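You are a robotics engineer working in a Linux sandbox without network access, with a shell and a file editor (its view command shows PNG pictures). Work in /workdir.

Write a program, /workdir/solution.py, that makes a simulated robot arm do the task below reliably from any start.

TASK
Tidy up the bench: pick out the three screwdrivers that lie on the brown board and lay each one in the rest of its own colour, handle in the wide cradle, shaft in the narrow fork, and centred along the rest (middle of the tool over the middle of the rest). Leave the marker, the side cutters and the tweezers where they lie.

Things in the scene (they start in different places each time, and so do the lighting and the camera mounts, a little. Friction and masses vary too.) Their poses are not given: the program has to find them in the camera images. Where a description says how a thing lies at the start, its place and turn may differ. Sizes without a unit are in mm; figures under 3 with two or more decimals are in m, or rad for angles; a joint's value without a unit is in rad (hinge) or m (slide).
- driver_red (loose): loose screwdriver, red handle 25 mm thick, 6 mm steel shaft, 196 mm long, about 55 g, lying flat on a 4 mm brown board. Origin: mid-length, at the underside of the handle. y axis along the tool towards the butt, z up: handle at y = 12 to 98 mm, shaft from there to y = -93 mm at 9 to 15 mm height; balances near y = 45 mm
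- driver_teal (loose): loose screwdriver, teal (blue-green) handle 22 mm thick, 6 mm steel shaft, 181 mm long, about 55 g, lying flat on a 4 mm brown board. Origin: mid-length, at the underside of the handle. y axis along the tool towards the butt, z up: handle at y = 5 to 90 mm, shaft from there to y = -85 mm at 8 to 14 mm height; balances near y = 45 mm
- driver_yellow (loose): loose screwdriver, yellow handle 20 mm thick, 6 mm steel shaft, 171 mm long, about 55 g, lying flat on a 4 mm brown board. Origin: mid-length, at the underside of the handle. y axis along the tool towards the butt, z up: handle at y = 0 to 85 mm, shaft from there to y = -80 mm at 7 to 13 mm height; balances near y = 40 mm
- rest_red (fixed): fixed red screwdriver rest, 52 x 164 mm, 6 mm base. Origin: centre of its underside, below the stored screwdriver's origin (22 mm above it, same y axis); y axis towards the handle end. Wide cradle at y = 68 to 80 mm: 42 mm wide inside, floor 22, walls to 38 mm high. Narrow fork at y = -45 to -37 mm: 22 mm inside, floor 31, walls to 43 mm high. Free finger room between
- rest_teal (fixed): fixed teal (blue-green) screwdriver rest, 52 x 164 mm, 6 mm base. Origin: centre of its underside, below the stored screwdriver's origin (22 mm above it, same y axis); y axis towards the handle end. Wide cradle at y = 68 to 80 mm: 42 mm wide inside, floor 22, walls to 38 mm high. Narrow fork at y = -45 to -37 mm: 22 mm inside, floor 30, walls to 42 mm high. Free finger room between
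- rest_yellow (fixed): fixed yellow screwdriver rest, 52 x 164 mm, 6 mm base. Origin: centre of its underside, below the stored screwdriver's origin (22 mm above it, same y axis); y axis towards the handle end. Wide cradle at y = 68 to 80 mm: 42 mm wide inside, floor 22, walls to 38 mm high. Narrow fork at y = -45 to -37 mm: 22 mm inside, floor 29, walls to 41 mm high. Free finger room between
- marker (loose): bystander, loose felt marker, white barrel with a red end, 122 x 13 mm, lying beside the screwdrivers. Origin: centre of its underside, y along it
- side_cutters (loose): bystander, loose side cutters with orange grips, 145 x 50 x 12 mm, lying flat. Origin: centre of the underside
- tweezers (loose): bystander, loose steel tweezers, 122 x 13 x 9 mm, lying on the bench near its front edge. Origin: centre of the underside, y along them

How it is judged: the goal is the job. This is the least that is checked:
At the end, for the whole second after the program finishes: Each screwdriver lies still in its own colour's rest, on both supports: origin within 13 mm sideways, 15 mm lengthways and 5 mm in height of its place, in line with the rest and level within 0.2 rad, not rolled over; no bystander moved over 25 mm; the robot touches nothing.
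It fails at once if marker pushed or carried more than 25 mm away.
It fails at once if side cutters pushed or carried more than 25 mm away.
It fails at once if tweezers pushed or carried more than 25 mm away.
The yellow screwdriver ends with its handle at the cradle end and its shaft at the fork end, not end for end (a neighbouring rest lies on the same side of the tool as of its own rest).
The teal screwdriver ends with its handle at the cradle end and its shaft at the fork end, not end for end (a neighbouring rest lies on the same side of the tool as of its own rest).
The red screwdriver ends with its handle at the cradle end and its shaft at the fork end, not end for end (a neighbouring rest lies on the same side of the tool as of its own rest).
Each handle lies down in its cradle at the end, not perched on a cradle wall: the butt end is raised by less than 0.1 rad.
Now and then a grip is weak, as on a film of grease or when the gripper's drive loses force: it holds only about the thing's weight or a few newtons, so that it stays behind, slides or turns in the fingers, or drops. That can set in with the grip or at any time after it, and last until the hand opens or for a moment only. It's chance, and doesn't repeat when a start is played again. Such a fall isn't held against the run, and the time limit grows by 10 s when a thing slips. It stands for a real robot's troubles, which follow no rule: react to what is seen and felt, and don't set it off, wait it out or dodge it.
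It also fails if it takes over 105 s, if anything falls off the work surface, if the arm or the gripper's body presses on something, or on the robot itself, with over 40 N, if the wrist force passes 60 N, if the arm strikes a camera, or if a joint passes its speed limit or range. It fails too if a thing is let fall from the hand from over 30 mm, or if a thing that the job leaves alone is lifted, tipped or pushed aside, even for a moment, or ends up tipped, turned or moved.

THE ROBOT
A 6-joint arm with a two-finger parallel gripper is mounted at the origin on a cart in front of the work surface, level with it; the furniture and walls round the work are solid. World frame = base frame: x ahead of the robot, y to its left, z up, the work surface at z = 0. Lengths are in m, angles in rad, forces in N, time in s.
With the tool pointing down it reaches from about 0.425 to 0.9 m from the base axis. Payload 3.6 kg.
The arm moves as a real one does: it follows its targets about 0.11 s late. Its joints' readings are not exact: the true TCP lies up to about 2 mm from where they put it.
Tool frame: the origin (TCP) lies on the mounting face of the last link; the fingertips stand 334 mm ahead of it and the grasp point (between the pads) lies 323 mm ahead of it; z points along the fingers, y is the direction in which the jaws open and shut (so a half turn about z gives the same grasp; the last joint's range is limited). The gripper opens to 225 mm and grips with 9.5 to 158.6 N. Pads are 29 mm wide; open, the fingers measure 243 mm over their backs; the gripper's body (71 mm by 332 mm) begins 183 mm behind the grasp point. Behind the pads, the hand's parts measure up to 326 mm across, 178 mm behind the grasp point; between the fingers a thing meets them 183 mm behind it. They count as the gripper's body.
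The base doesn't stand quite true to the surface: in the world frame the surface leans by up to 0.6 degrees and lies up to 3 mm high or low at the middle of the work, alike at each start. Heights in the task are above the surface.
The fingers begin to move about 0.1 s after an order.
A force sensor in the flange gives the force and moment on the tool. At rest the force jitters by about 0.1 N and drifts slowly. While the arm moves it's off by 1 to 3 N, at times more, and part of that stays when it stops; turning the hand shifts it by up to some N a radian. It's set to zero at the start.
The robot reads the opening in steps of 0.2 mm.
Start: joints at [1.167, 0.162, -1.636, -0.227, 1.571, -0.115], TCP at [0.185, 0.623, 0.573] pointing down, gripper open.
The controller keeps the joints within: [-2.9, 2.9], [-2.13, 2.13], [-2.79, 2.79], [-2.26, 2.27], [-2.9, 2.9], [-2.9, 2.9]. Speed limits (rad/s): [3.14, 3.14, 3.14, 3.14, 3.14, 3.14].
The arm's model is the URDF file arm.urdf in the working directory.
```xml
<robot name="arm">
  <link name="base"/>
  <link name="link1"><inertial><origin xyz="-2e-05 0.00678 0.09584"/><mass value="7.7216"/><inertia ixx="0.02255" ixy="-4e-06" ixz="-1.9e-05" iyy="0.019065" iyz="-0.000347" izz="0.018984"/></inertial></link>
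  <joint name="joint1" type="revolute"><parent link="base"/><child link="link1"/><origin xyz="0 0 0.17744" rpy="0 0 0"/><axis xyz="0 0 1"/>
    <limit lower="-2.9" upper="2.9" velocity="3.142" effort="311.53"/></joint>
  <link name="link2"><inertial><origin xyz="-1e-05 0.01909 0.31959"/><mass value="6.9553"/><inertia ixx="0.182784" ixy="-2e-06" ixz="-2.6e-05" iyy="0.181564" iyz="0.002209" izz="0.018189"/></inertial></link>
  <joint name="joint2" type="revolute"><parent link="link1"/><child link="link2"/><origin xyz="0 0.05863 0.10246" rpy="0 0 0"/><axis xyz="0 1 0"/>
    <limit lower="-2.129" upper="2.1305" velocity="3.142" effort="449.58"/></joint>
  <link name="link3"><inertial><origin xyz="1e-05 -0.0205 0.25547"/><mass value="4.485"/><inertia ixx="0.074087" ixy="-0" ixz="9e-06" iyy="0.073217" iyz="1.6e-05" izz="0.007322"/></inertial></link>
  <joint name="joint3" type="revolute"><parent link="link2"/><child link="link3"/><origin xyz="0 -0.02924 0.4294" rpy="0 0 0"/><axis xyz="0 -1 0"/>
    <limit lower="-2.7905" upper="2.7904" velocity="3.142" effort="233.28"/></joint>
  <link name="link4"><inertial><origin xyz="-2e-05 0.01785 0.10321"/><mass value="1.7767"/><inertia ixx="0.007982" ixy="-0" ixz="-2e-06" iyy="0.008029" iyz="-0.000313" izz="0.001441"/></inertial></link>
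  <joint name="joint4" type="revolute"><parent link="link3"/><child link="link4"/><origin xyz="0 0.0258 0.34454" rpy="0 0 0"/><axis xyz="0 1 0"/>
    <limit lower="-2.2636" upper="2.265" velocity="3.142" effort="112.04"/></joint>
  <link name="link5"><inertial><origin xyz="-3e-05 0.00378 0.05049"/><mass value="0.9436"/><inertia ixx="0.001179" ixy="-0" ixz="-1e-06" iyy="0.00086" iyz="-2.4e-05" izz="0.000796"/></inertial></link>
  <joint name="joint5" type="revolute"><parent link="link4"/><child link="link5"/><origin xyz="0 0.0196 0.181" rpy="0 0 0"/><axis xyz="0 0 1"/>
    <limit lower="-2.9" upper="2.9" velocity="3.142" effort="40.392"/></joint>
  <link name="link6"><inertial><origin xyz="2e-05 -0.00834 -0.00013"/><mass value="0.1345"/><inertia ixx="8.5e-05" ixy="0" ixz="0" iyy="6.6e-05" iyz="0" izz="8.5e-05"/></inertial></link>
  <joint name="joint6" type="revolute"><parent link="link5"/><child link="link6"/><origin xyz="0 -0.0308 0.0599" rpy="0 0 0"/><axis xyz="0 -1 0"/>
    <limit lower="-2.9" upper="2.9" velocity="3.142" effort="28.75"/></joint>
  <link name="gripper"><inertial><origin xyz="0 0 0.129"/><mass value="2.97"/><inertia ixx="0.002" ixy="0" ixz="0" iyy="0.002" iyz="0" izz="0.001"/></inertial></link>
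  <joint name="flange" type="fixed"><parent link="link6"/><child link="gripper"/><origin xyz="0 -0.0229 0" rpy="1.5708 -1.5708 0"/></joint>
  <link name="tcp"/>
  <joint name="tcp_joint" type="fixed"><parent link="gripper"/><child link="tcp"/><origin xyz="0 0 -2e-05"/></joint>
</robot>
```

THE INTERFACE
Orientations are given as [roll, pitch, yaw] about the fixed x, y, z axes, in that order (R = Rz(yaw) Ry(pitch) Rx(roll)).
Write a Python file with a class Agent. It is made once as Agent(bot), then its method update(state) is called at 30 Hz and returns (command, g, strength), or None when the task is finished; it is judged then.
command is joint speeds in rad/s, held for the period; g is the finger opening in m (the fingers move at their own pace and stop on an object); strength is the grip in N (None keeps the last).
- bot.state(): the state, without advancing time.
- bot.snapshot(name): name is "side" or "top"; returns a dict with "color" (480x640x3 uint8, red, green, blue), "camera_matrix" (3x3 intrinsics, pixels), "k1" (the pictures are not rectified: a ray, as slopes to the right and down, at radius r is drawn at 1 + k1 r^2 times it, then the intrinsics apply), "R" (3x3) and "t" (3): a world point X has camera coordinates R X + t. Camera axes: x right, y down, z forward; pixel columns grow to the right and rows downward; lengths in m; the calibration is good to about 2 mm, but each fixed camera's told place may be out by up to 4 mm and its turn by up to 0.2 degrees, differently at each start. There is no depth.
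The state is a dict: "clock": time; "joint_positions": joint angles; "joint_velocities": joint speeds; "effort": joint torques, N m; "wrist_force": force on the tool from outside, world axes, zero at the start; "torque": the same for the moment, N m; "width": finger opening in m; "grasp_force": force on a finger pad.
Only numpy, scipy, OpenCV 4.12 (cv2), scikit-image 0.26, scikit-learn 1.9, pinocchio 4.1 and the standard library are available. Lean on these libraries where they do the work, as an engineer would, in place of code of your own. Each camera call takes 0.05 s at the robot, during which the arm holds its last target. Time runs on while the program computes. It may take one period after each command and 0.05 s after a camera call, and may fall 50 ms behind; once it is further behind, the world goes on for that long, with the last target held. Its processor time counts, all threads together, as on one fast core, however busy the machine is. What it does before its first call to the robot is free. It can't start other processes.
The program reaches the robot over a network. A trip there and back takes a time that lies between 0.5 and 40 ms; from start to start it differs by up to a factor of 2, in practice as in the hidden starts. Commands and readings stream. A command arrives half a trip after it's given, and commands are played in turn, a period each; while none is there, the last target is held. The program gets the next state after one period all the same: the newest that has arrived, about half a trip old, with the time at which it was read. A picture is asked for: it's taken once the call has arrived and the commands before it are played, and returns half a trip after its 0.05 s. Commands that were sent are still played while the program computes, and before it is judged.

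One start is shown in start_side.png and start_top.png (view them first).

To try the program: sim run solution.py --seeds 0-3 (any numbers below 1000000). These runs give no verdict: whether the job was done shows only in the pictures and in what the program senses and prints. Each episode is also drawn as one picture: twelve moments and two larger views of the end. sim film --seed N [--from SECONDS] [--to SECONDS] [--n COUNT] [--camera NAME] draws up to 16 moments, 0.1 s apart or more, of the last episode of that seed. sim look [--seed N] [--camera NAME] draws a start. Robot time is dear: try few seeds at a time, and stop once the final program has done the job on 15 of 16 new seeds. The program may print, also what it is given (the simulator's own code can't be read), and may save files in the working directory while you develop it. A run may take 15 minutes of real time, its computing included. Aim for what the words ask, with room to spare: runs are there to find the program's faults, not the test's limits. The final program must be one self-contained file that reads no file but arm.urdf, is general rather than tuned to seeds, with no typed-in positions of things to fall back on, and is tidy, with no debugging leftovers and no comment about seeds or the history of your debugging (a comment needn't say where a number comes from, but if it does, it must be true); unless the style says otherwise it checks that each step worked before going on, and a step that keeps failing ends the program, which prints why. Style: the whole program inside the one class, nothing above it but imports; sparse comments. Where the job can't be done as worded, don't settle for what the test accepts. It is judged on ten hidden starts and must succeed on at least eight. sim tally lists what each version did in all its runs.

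View /workdir/start_side.png

View /workdir/start_top.png

```bash
cd /workdir; ls -la; sim --help; sim run --help; sim look --help; sim film --help; nproc; python -V
```

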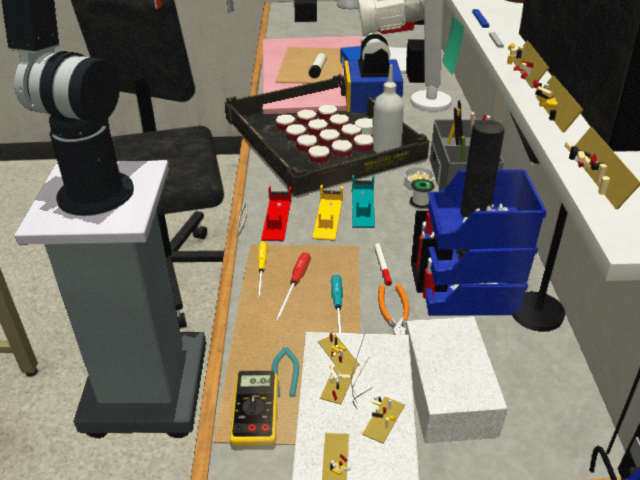

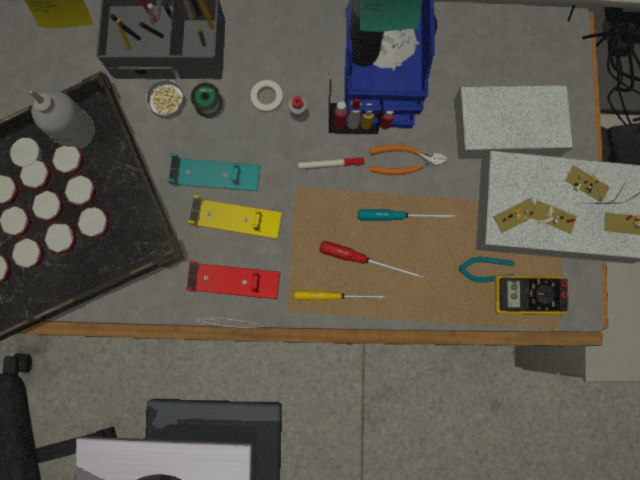

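```text
total 964
drwxr-xr-x  3 agent agent   4096 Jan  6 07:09 .
drwxr-xr-x 23 root  root    4096 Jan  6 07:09 ..
-rw-r--r--  1 agent agent   3060 Jan  1  1970 arm.urdf
drwxr-xr-x  2 agent agent   4096 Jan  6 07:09 pics
-rw-r--r--  1 agent agent 498828 Jan  1  1970 start_side.png
-rw-r--r--  1 agent agent 470518 Jan  1  1970 start_top.png
usage: sim [-h] {run,look,film,tally} ...

positional arguments:
  {run,look,film,tally}

options:
  -h, --help            show this help message and exit
usage: sim run [-h] [--seeds SEEDS] [--film] program

positional arguments:
  program

options:
  -h, --help     show this help message and exit
  --seeds SEEDS
  --film
usage: sim look [-h] [--seed SEED] [--camera CAMERA]

options:
  -h, --help       show this help message and exit
  --seed SEED
  --camera CAMERA
usage: sim film [-h] [--seed SEED] [--from START] [--to STOP] [--n N]
                [--camera CAMERA]

options:
  -h, --help       show this help message and exit
  --seed SEED
  --from START
  --to STOP
  --n N
  --camera CAMERA
4
Python 3.13.15
```

```bash
cd /workdir; mkdir -p dev; cat > dev/grab.py <<'E'
import numpy as np, pickle, time, os
class Agent:
    def __init__(s,bot):
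        s.bot=bot
        d={n:bot.snapshot(n) for n in('top','side')}
        d['state']=bot.state()
        k=len([f for f in os.listdir('dev') if f.startswith('snap')])
        pickle.dump(d,open(f'dev/snap{k}.pkl','wb'))
        print(k,d['state'])
        for n in('top','side'):
            c=d[n];print(n,c['camera_matrix'],c['k1'],c['R'],-c['R'].T@c['t'])
    def update(s,st): return None
E
sim run dev/grab.py --seeds 0-1; ls dev pics; for i in 2 3 4; do sim look --seed $i; done; sim tally
```

```text
seed 0: ran (1.41 s)
  peaks (forces smoothed over 0.04 s; joint_speed as a share of its limit): {'wrist_N': 0.3, 'joint_speed': 0.0}
  printed:
    1 {'clock': 0.1083, 'joint_positions': array([ 1.16670021,  0.16183804, -1.6362913 , -0.22642392,  1.57080456,
           -0.11529918]), 'joint_velocities': array([ 4.46715562e-04, -5.82413776e-04,  2.57374690e-04, -5.91066265e-04,
            1.18524488e-03,  7.44472724e-05]), 'effort': array([-1.89155437e-01, -5.06159249e+01,  4.65616706e+01, -1.10816184e+01,
           -9.05114320e-03,  7.54768601e-02]), 'wrist_force': array([-0.06823626,  0.10814378,  0.14383528]), 'torque': array([-0.00050823, -0.00629961,  0.0015153 ]), 'grasp_force': 0.0, 'width': 0.224895}
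    top [[749.19804823   0.         320.00414978]
     [  0.         749.19804823 232.63587227]
     [  0.           0.           1.        ]] -0.16020742347513828 [[ 0.00408108 -0.99995275  0.00882289]
     [-0.98977677 -0.0052971  -0.14252681]
     [ 0.14256681 -0.00815102 -0.98975162]] [ 0.34667345 -0.23983684  1.33607441]
    side [[655.6485239    0.         315.59135499]
     [  0.         655.6485239  246.72813804]
     [  0.           0.           1.        ]] -0.11419614841018692 [[ 0.99942296 -0.0248193  -0.02318945]
     [-0.03349425 -0.60661682 -0.79428847]
     [ 0.00564657  0.79460684 -0.60709808]] [ 0.5085963  -1.31422002  0.83085449]
seed 1: ran (1.41 s)
  peaks (forces smoothed over 0.04 s; joint_speed as a share of its limit): {'wrist_N': 0.3, 'joint_speed': 0.0}
  printed:
    0 {'clock': 0.1083, 'joint_positions': array([ 1.1667015 ,  0.16183806, -1.63629146, -0.22642529,  1.57080167,
           -0.11529958]), 'joint_velocities': array([-0.00112743, -0.00082341, -0.00077256,  0.00019247,  0.00069613,
           -0.00014642]), 'effort': array([-2.31137593e-01, -5.05749946e+01,  4.65517253e+01, -1.10974230e+01,
           -4.20659627e-02, -1.50853497e-03]), 'wrist_force': array([ 0.11821519, -0.09526708,  0.16469859]), 'torque': array([-0.00412971,  0.00364995,  0.00279652]), 'grasp_force': 0.0, 'width': 0.224895}
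    top [[749.19804823   0.         320.00414978]
     [  0.         749.19804823 232.63587227]
     [  0.           0.           1.        ]] -0.16020742347513828 [[-0.01919644 -0.9997404   0.01227344]
     [-0.99282799  0.01761204 -0.11824721]
     [ 0.11800035 -0.01445534 -0.99290833]] [ 0.34890631 -0.25130127  1.33324086]
    side [[655.6485239    0.         315.59135499]
     [  0.         655.6485239  246.72813804]
     [  0.           0.           1.        ]] -0.11419614841018692 [[ 0.9998956  -0.00213323 -0.0142914 ]
     [-0.01243479 -0.63080753 -0.7758397 ]
     [-0.00736008  0.77593641 -0.6307682 ]] [ 0.52625804 -1.30886973  0.85367804]
2 run
dev:
grab.py
snap0.pkl
snap1.pkl

pics:
picture: /workdir/pics/look_1.png
picture: /workdir/pics/look_2.png
picture: /workdir/pics/look_3.png
version 1, dev/grab.py: 2 runs, on seeds 0-1; peak wrist force 0 N, highest fall 0 mm, largest shift of a thing to be left alone 0 mm
The program as it stands hasn't run.
```

View /workdir/pics/look_1.png

View /workdir/pics/look_2.png

View /workdir/pics/look_3.png

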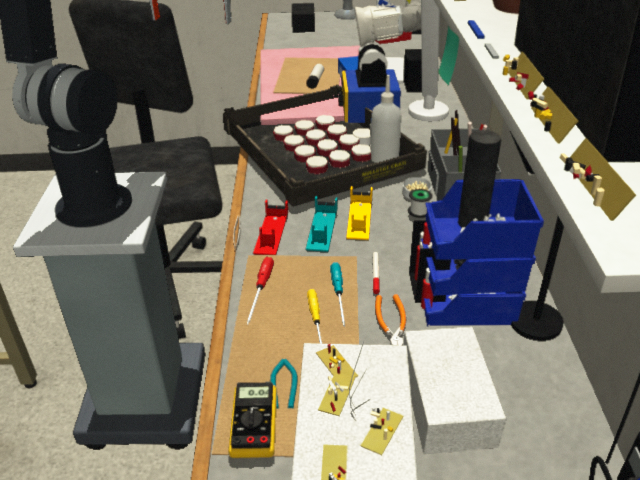

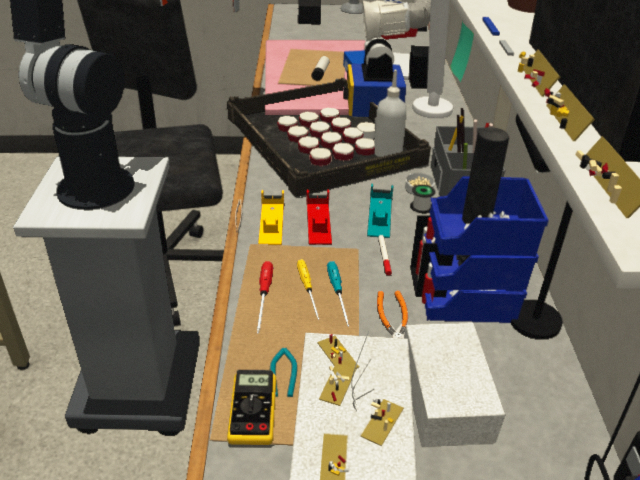

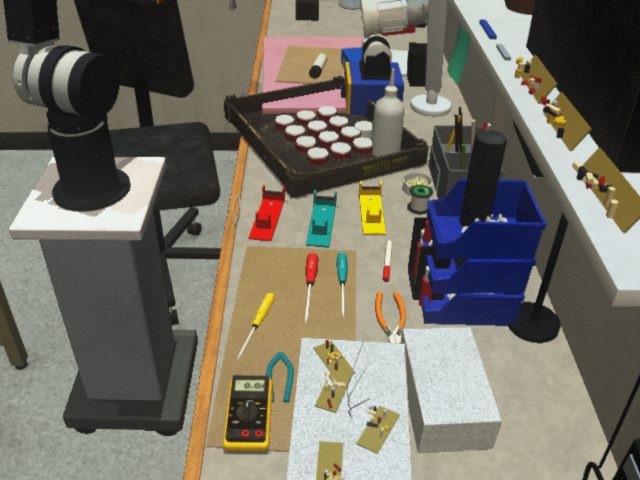

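```bash
cd /workdir; sed -i 's/k=len(.*/k=int(time.time()*1000)%100000000+os.getpid()/; /print/d; /for n in(.top.,.side.):$/d' dev/grab.py; cat dev/grab.py; sim run dev/grab.py --seeds 2-7 | grep -c ran; ls dev
cat > dev/u.py <<'E'
import numpy as np,cv2,pickle,glob
def proj(c,X):
    P=X@c['R'].T+c['t']; s=P[...,:2]/P[...,2:]; s=s*(1+c['k1']*(s**2).sum(-1,keepdims=True)); K=c['camera_matrix']
    return s*[K[0,0],K[1,1]]+K[:2,2]
def ortho(c,z,x0=.35,x1=.85,y0=-.55,y1=.15,r=.001):
    x,y=np.meshgrid(np.arange(x1,x0,-r),np.arange(y1,y0,-r),indexing='ij')
    p=proj(c,np.stack([x,y,x*0+z],-1)).astype('f')
    return cv2.remap(c['color'],p[...,0],p[...,1],cv2.INTER_CUBIC)
S=[pickle.load(open(f,'rb')) for f in sorted(glob.glob('/workdir/dev/snap*.pkl'))]
E
cd dev; python -c "
from u import *
im=[ortho(s['top'],.01) for s in S]
cv2.imwrite('a.png',np.vstack([np.hstack(im[i:i+3]) for i in (0,3)]+[np.hstack(im[6:8]+[ortho(S[7]['side'],.01)])])[...,::-1])
cv2.imwrite('b.png',np.vstack([ortho(S[0][n],.01,.4,.72,-.45,.05,.0004) for n in ('top','side')])[...,::-1])
"
```

View /workdir/dev/a.png

View /workdir/dev/b.png

```text
import numpy as np, pickle, time, os
class Agent:
    def __init__(s,bot):
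        s.bot=bot
        d={n:bot.snapshot(n) for n in('top','side')}
        d['state']=bot.state()
        k=int(time.time()*1000)%100000000+os.getpid()
        pickle.dump(d,open(f'dev/snap{k}.pkl','wb'))
    def update(s,st): return None
6
grab.py
snap0.pkl
snap1.pkl
snap19514874.pkl
snap19514910.pkl
snap19515094.pkl
snap19516124.pkl
snap19517964.pkl
snap19518144.pkl
```

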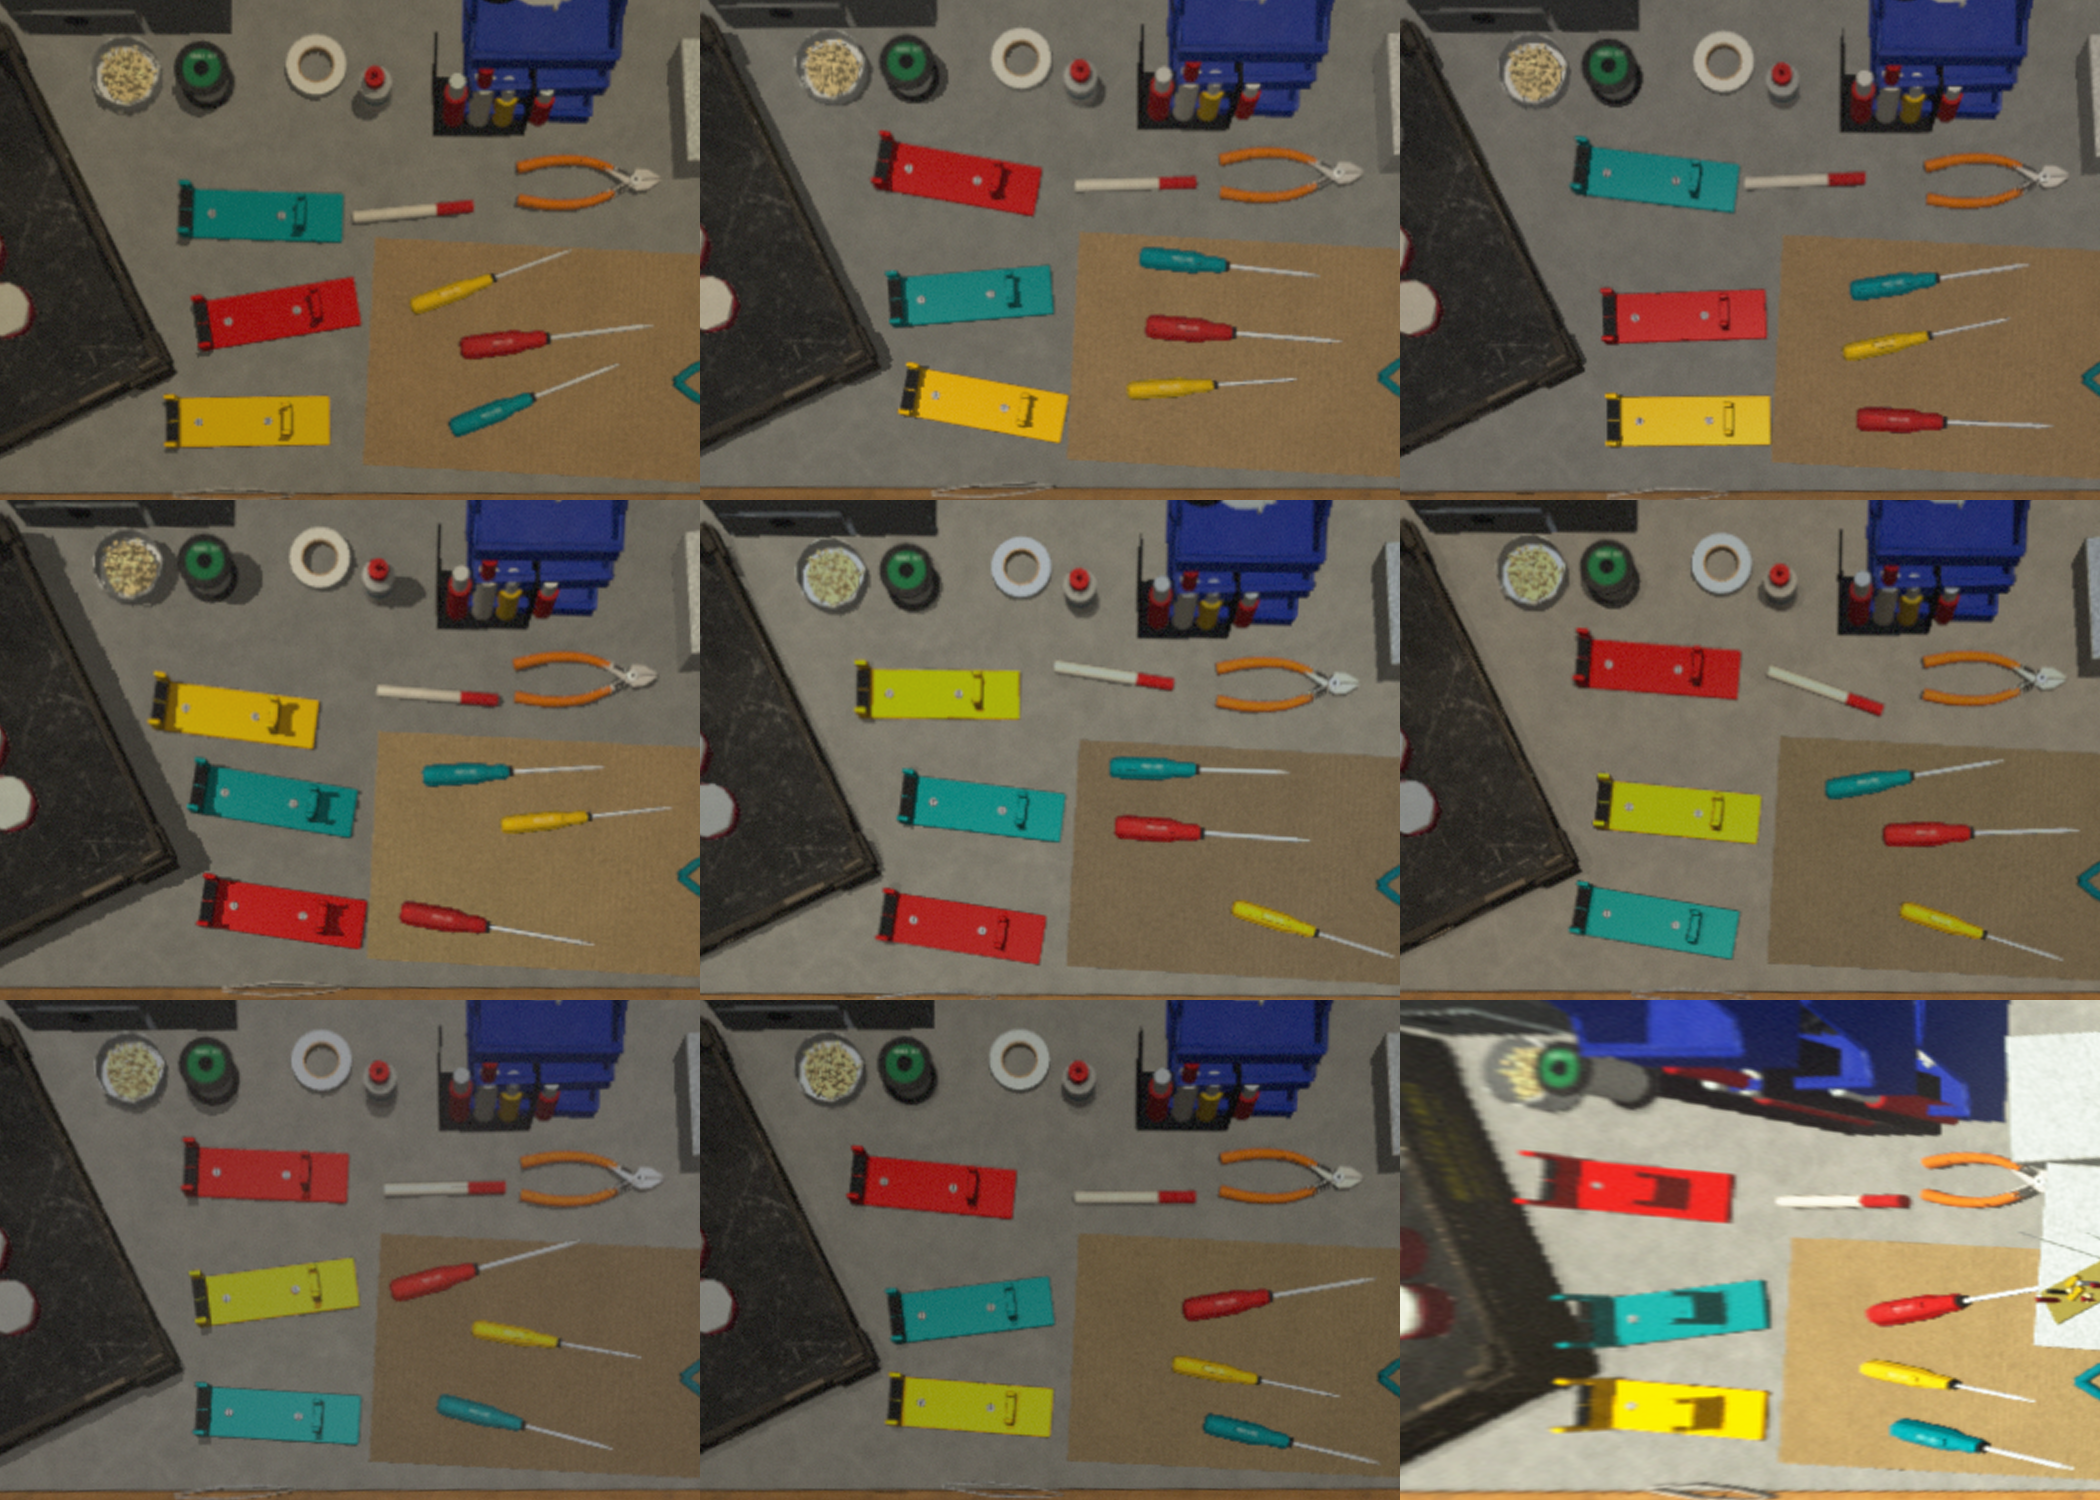

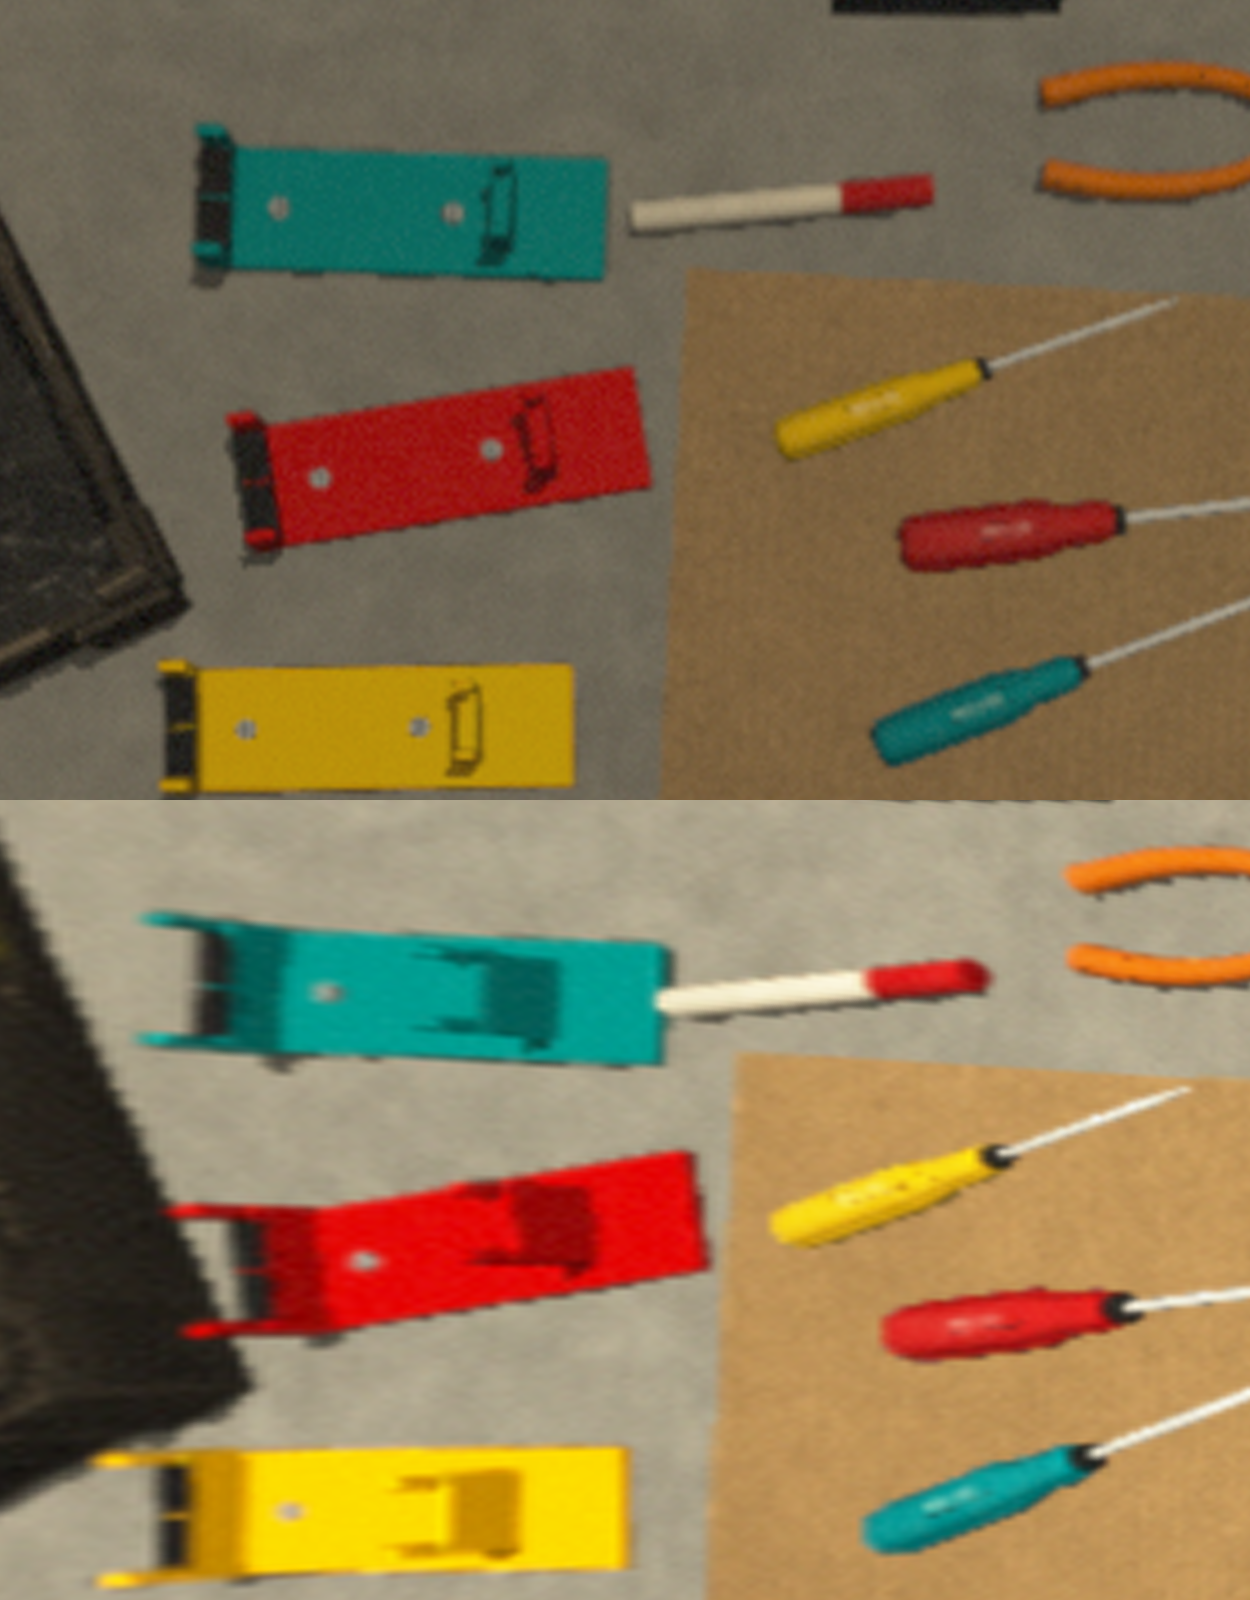

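```bash
cd /workdir/dev; python -c "
from u import *
s=S[1]
a=cv2.resize(s['top']['color'][0:240,0:640],None,fx=2.5,fy=2.5,interpolation=cv2.INTER_CUBIC)
a=np.clip(a*1.6,0,255).astype('uint8')
b=cv2.resize(s['side']['color'][0:400,220:620],None,fx=2.5,fy=2.5,interpolation=cv2.INTER_CUBIC)
b=np.hstack([b,np.zeros((1000,600,3),'uint8')])
cv2.imwrite('a.png',np.vstack([a,b])[...,::-1])
import pinocchio as pin
m=pin.buildModelFromUrdf('../arm.urdf');d=m.createData();pin.framesForwardKinematics(m,d,s['state']['joint_positions']);print(d.oMf[m.getFrameId('tcp')]);print([d.oMi[i].translation.round(3) for i in range(7)])
"
```

View /workdir/dev/a.png

```text
  R =
    0.284803     0.958586 -0.000368533
    0.958586    -0.284803 -0.000831588
-0.000902108 -0.000116432           -1
  p = 0.185121 0.623116 0.572138

[array([0., 0., 0.]), array([0.   , 0.   , 0.177]), array([-0.054,  0.023,  0.28 ]), array([0.   , 0.075, 0.704]), array([0.108, 0.394, 0.626]), array([0.162, 0.568, 0.626]), array([0.185, 0.623, 0.595])]
```

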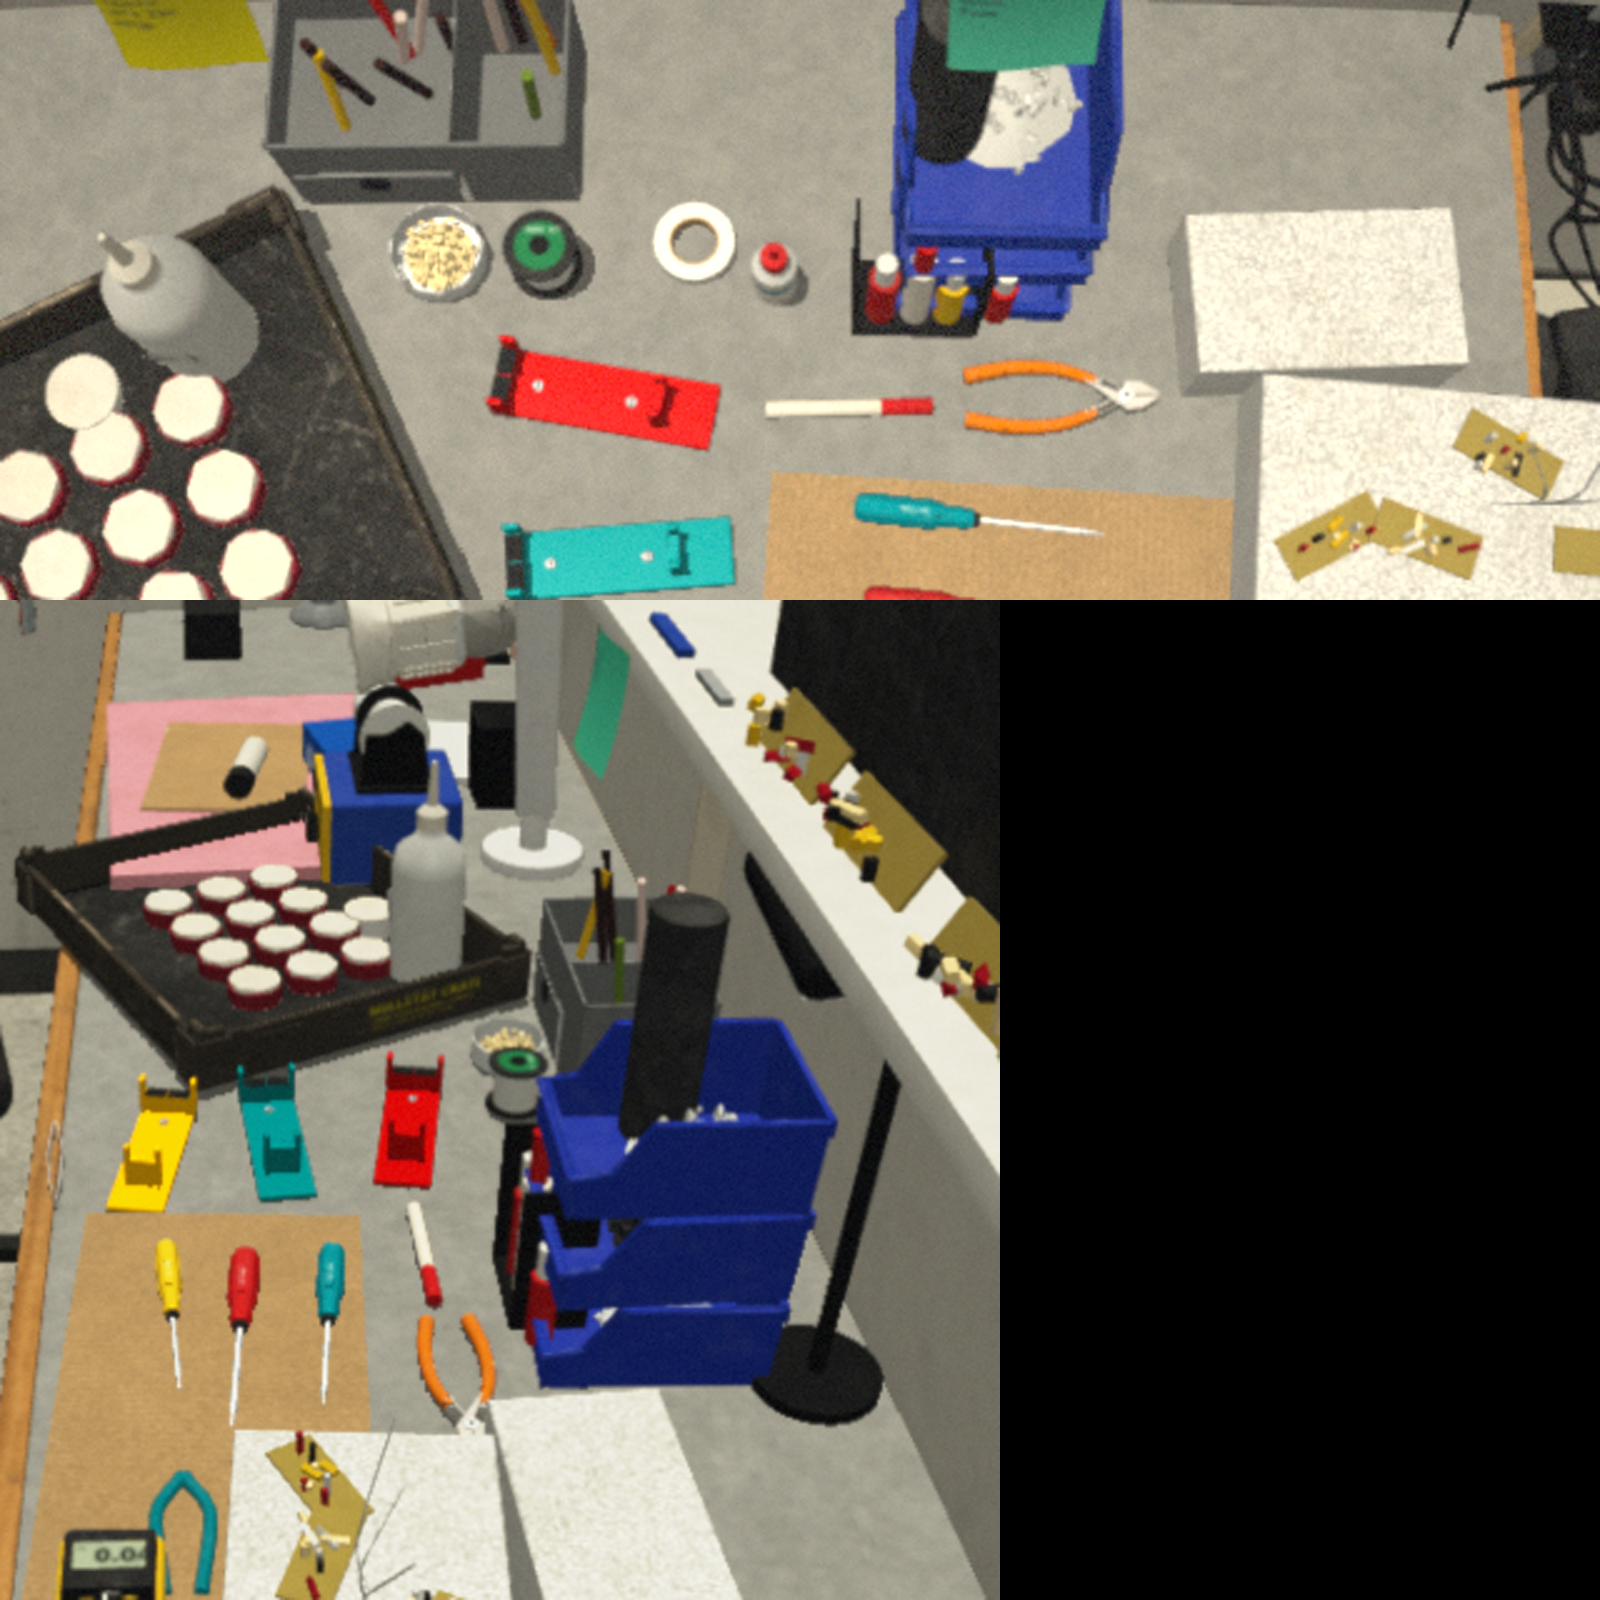

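```bash
cd /workdir/dev; python -c "
from u import *
from scipy.optimize import least_squares as L
s=S[1]
for n,a,b in [('bottle tip',(103,237),(435,763)),('bin lip far',(905,240),(540,1082)),('bin lip near',(1105,240),(572,1180)),('bin shoulder near',(1120,120),(655,1128)),('tray corner',(275,190),(520,940)),('penbox',(268,147),(545,902)),('spool',(540,243),(518,1060)),('foam',(1263,376),(494,1436)),('pen',(402,17),(641,880)),('red tool',(926,255),(538,1132))]:
  a=np.array(a)/2.5;b=(np.array(b)-[0,600])/2.5+[220,0]
  r=L(lambda X:np.r_[proj(s['top'],X)-a,proj(s['side'],X)-b],[.6,0,.1]);print(n,r.x.round(3),r.fun.round(1))
"
```

```text
bottle tip [0.724 0.193 0.224] [ 0.   0.7  1.  -0.3]
bin lip far [ 0.736 -0.316  0.182] [ 0.  -0.6 -0.7  0.2]
bin lip near [ 0.736 -0.445  0.188] [ 0.  -0.4 -0.3  0.1]
bin shoulder near [ 0.792 -0.448  0.233] [-0.3  4.2  4.1 -1.4]
tray corner [0.81  0.129 0.063] [-0.   1.5  2.  -0.6]
penbox [0.828 0.124 0.106] [-0.   0.7  0.9 -0.3]
spool [ 0.777 -0.062  0.043] [-0.   1.1  1.3 -0.4]
foam [ 0.674 -0.573  0.081] [ 0.   0.3  0.3 -0.1]
pen [0.89  0.017 0.18 ] [-0.   0.8  1.  -0.4]
red tool [ 0.736 -0.332  0.149] [ 0. -0. -0.  0.]
```

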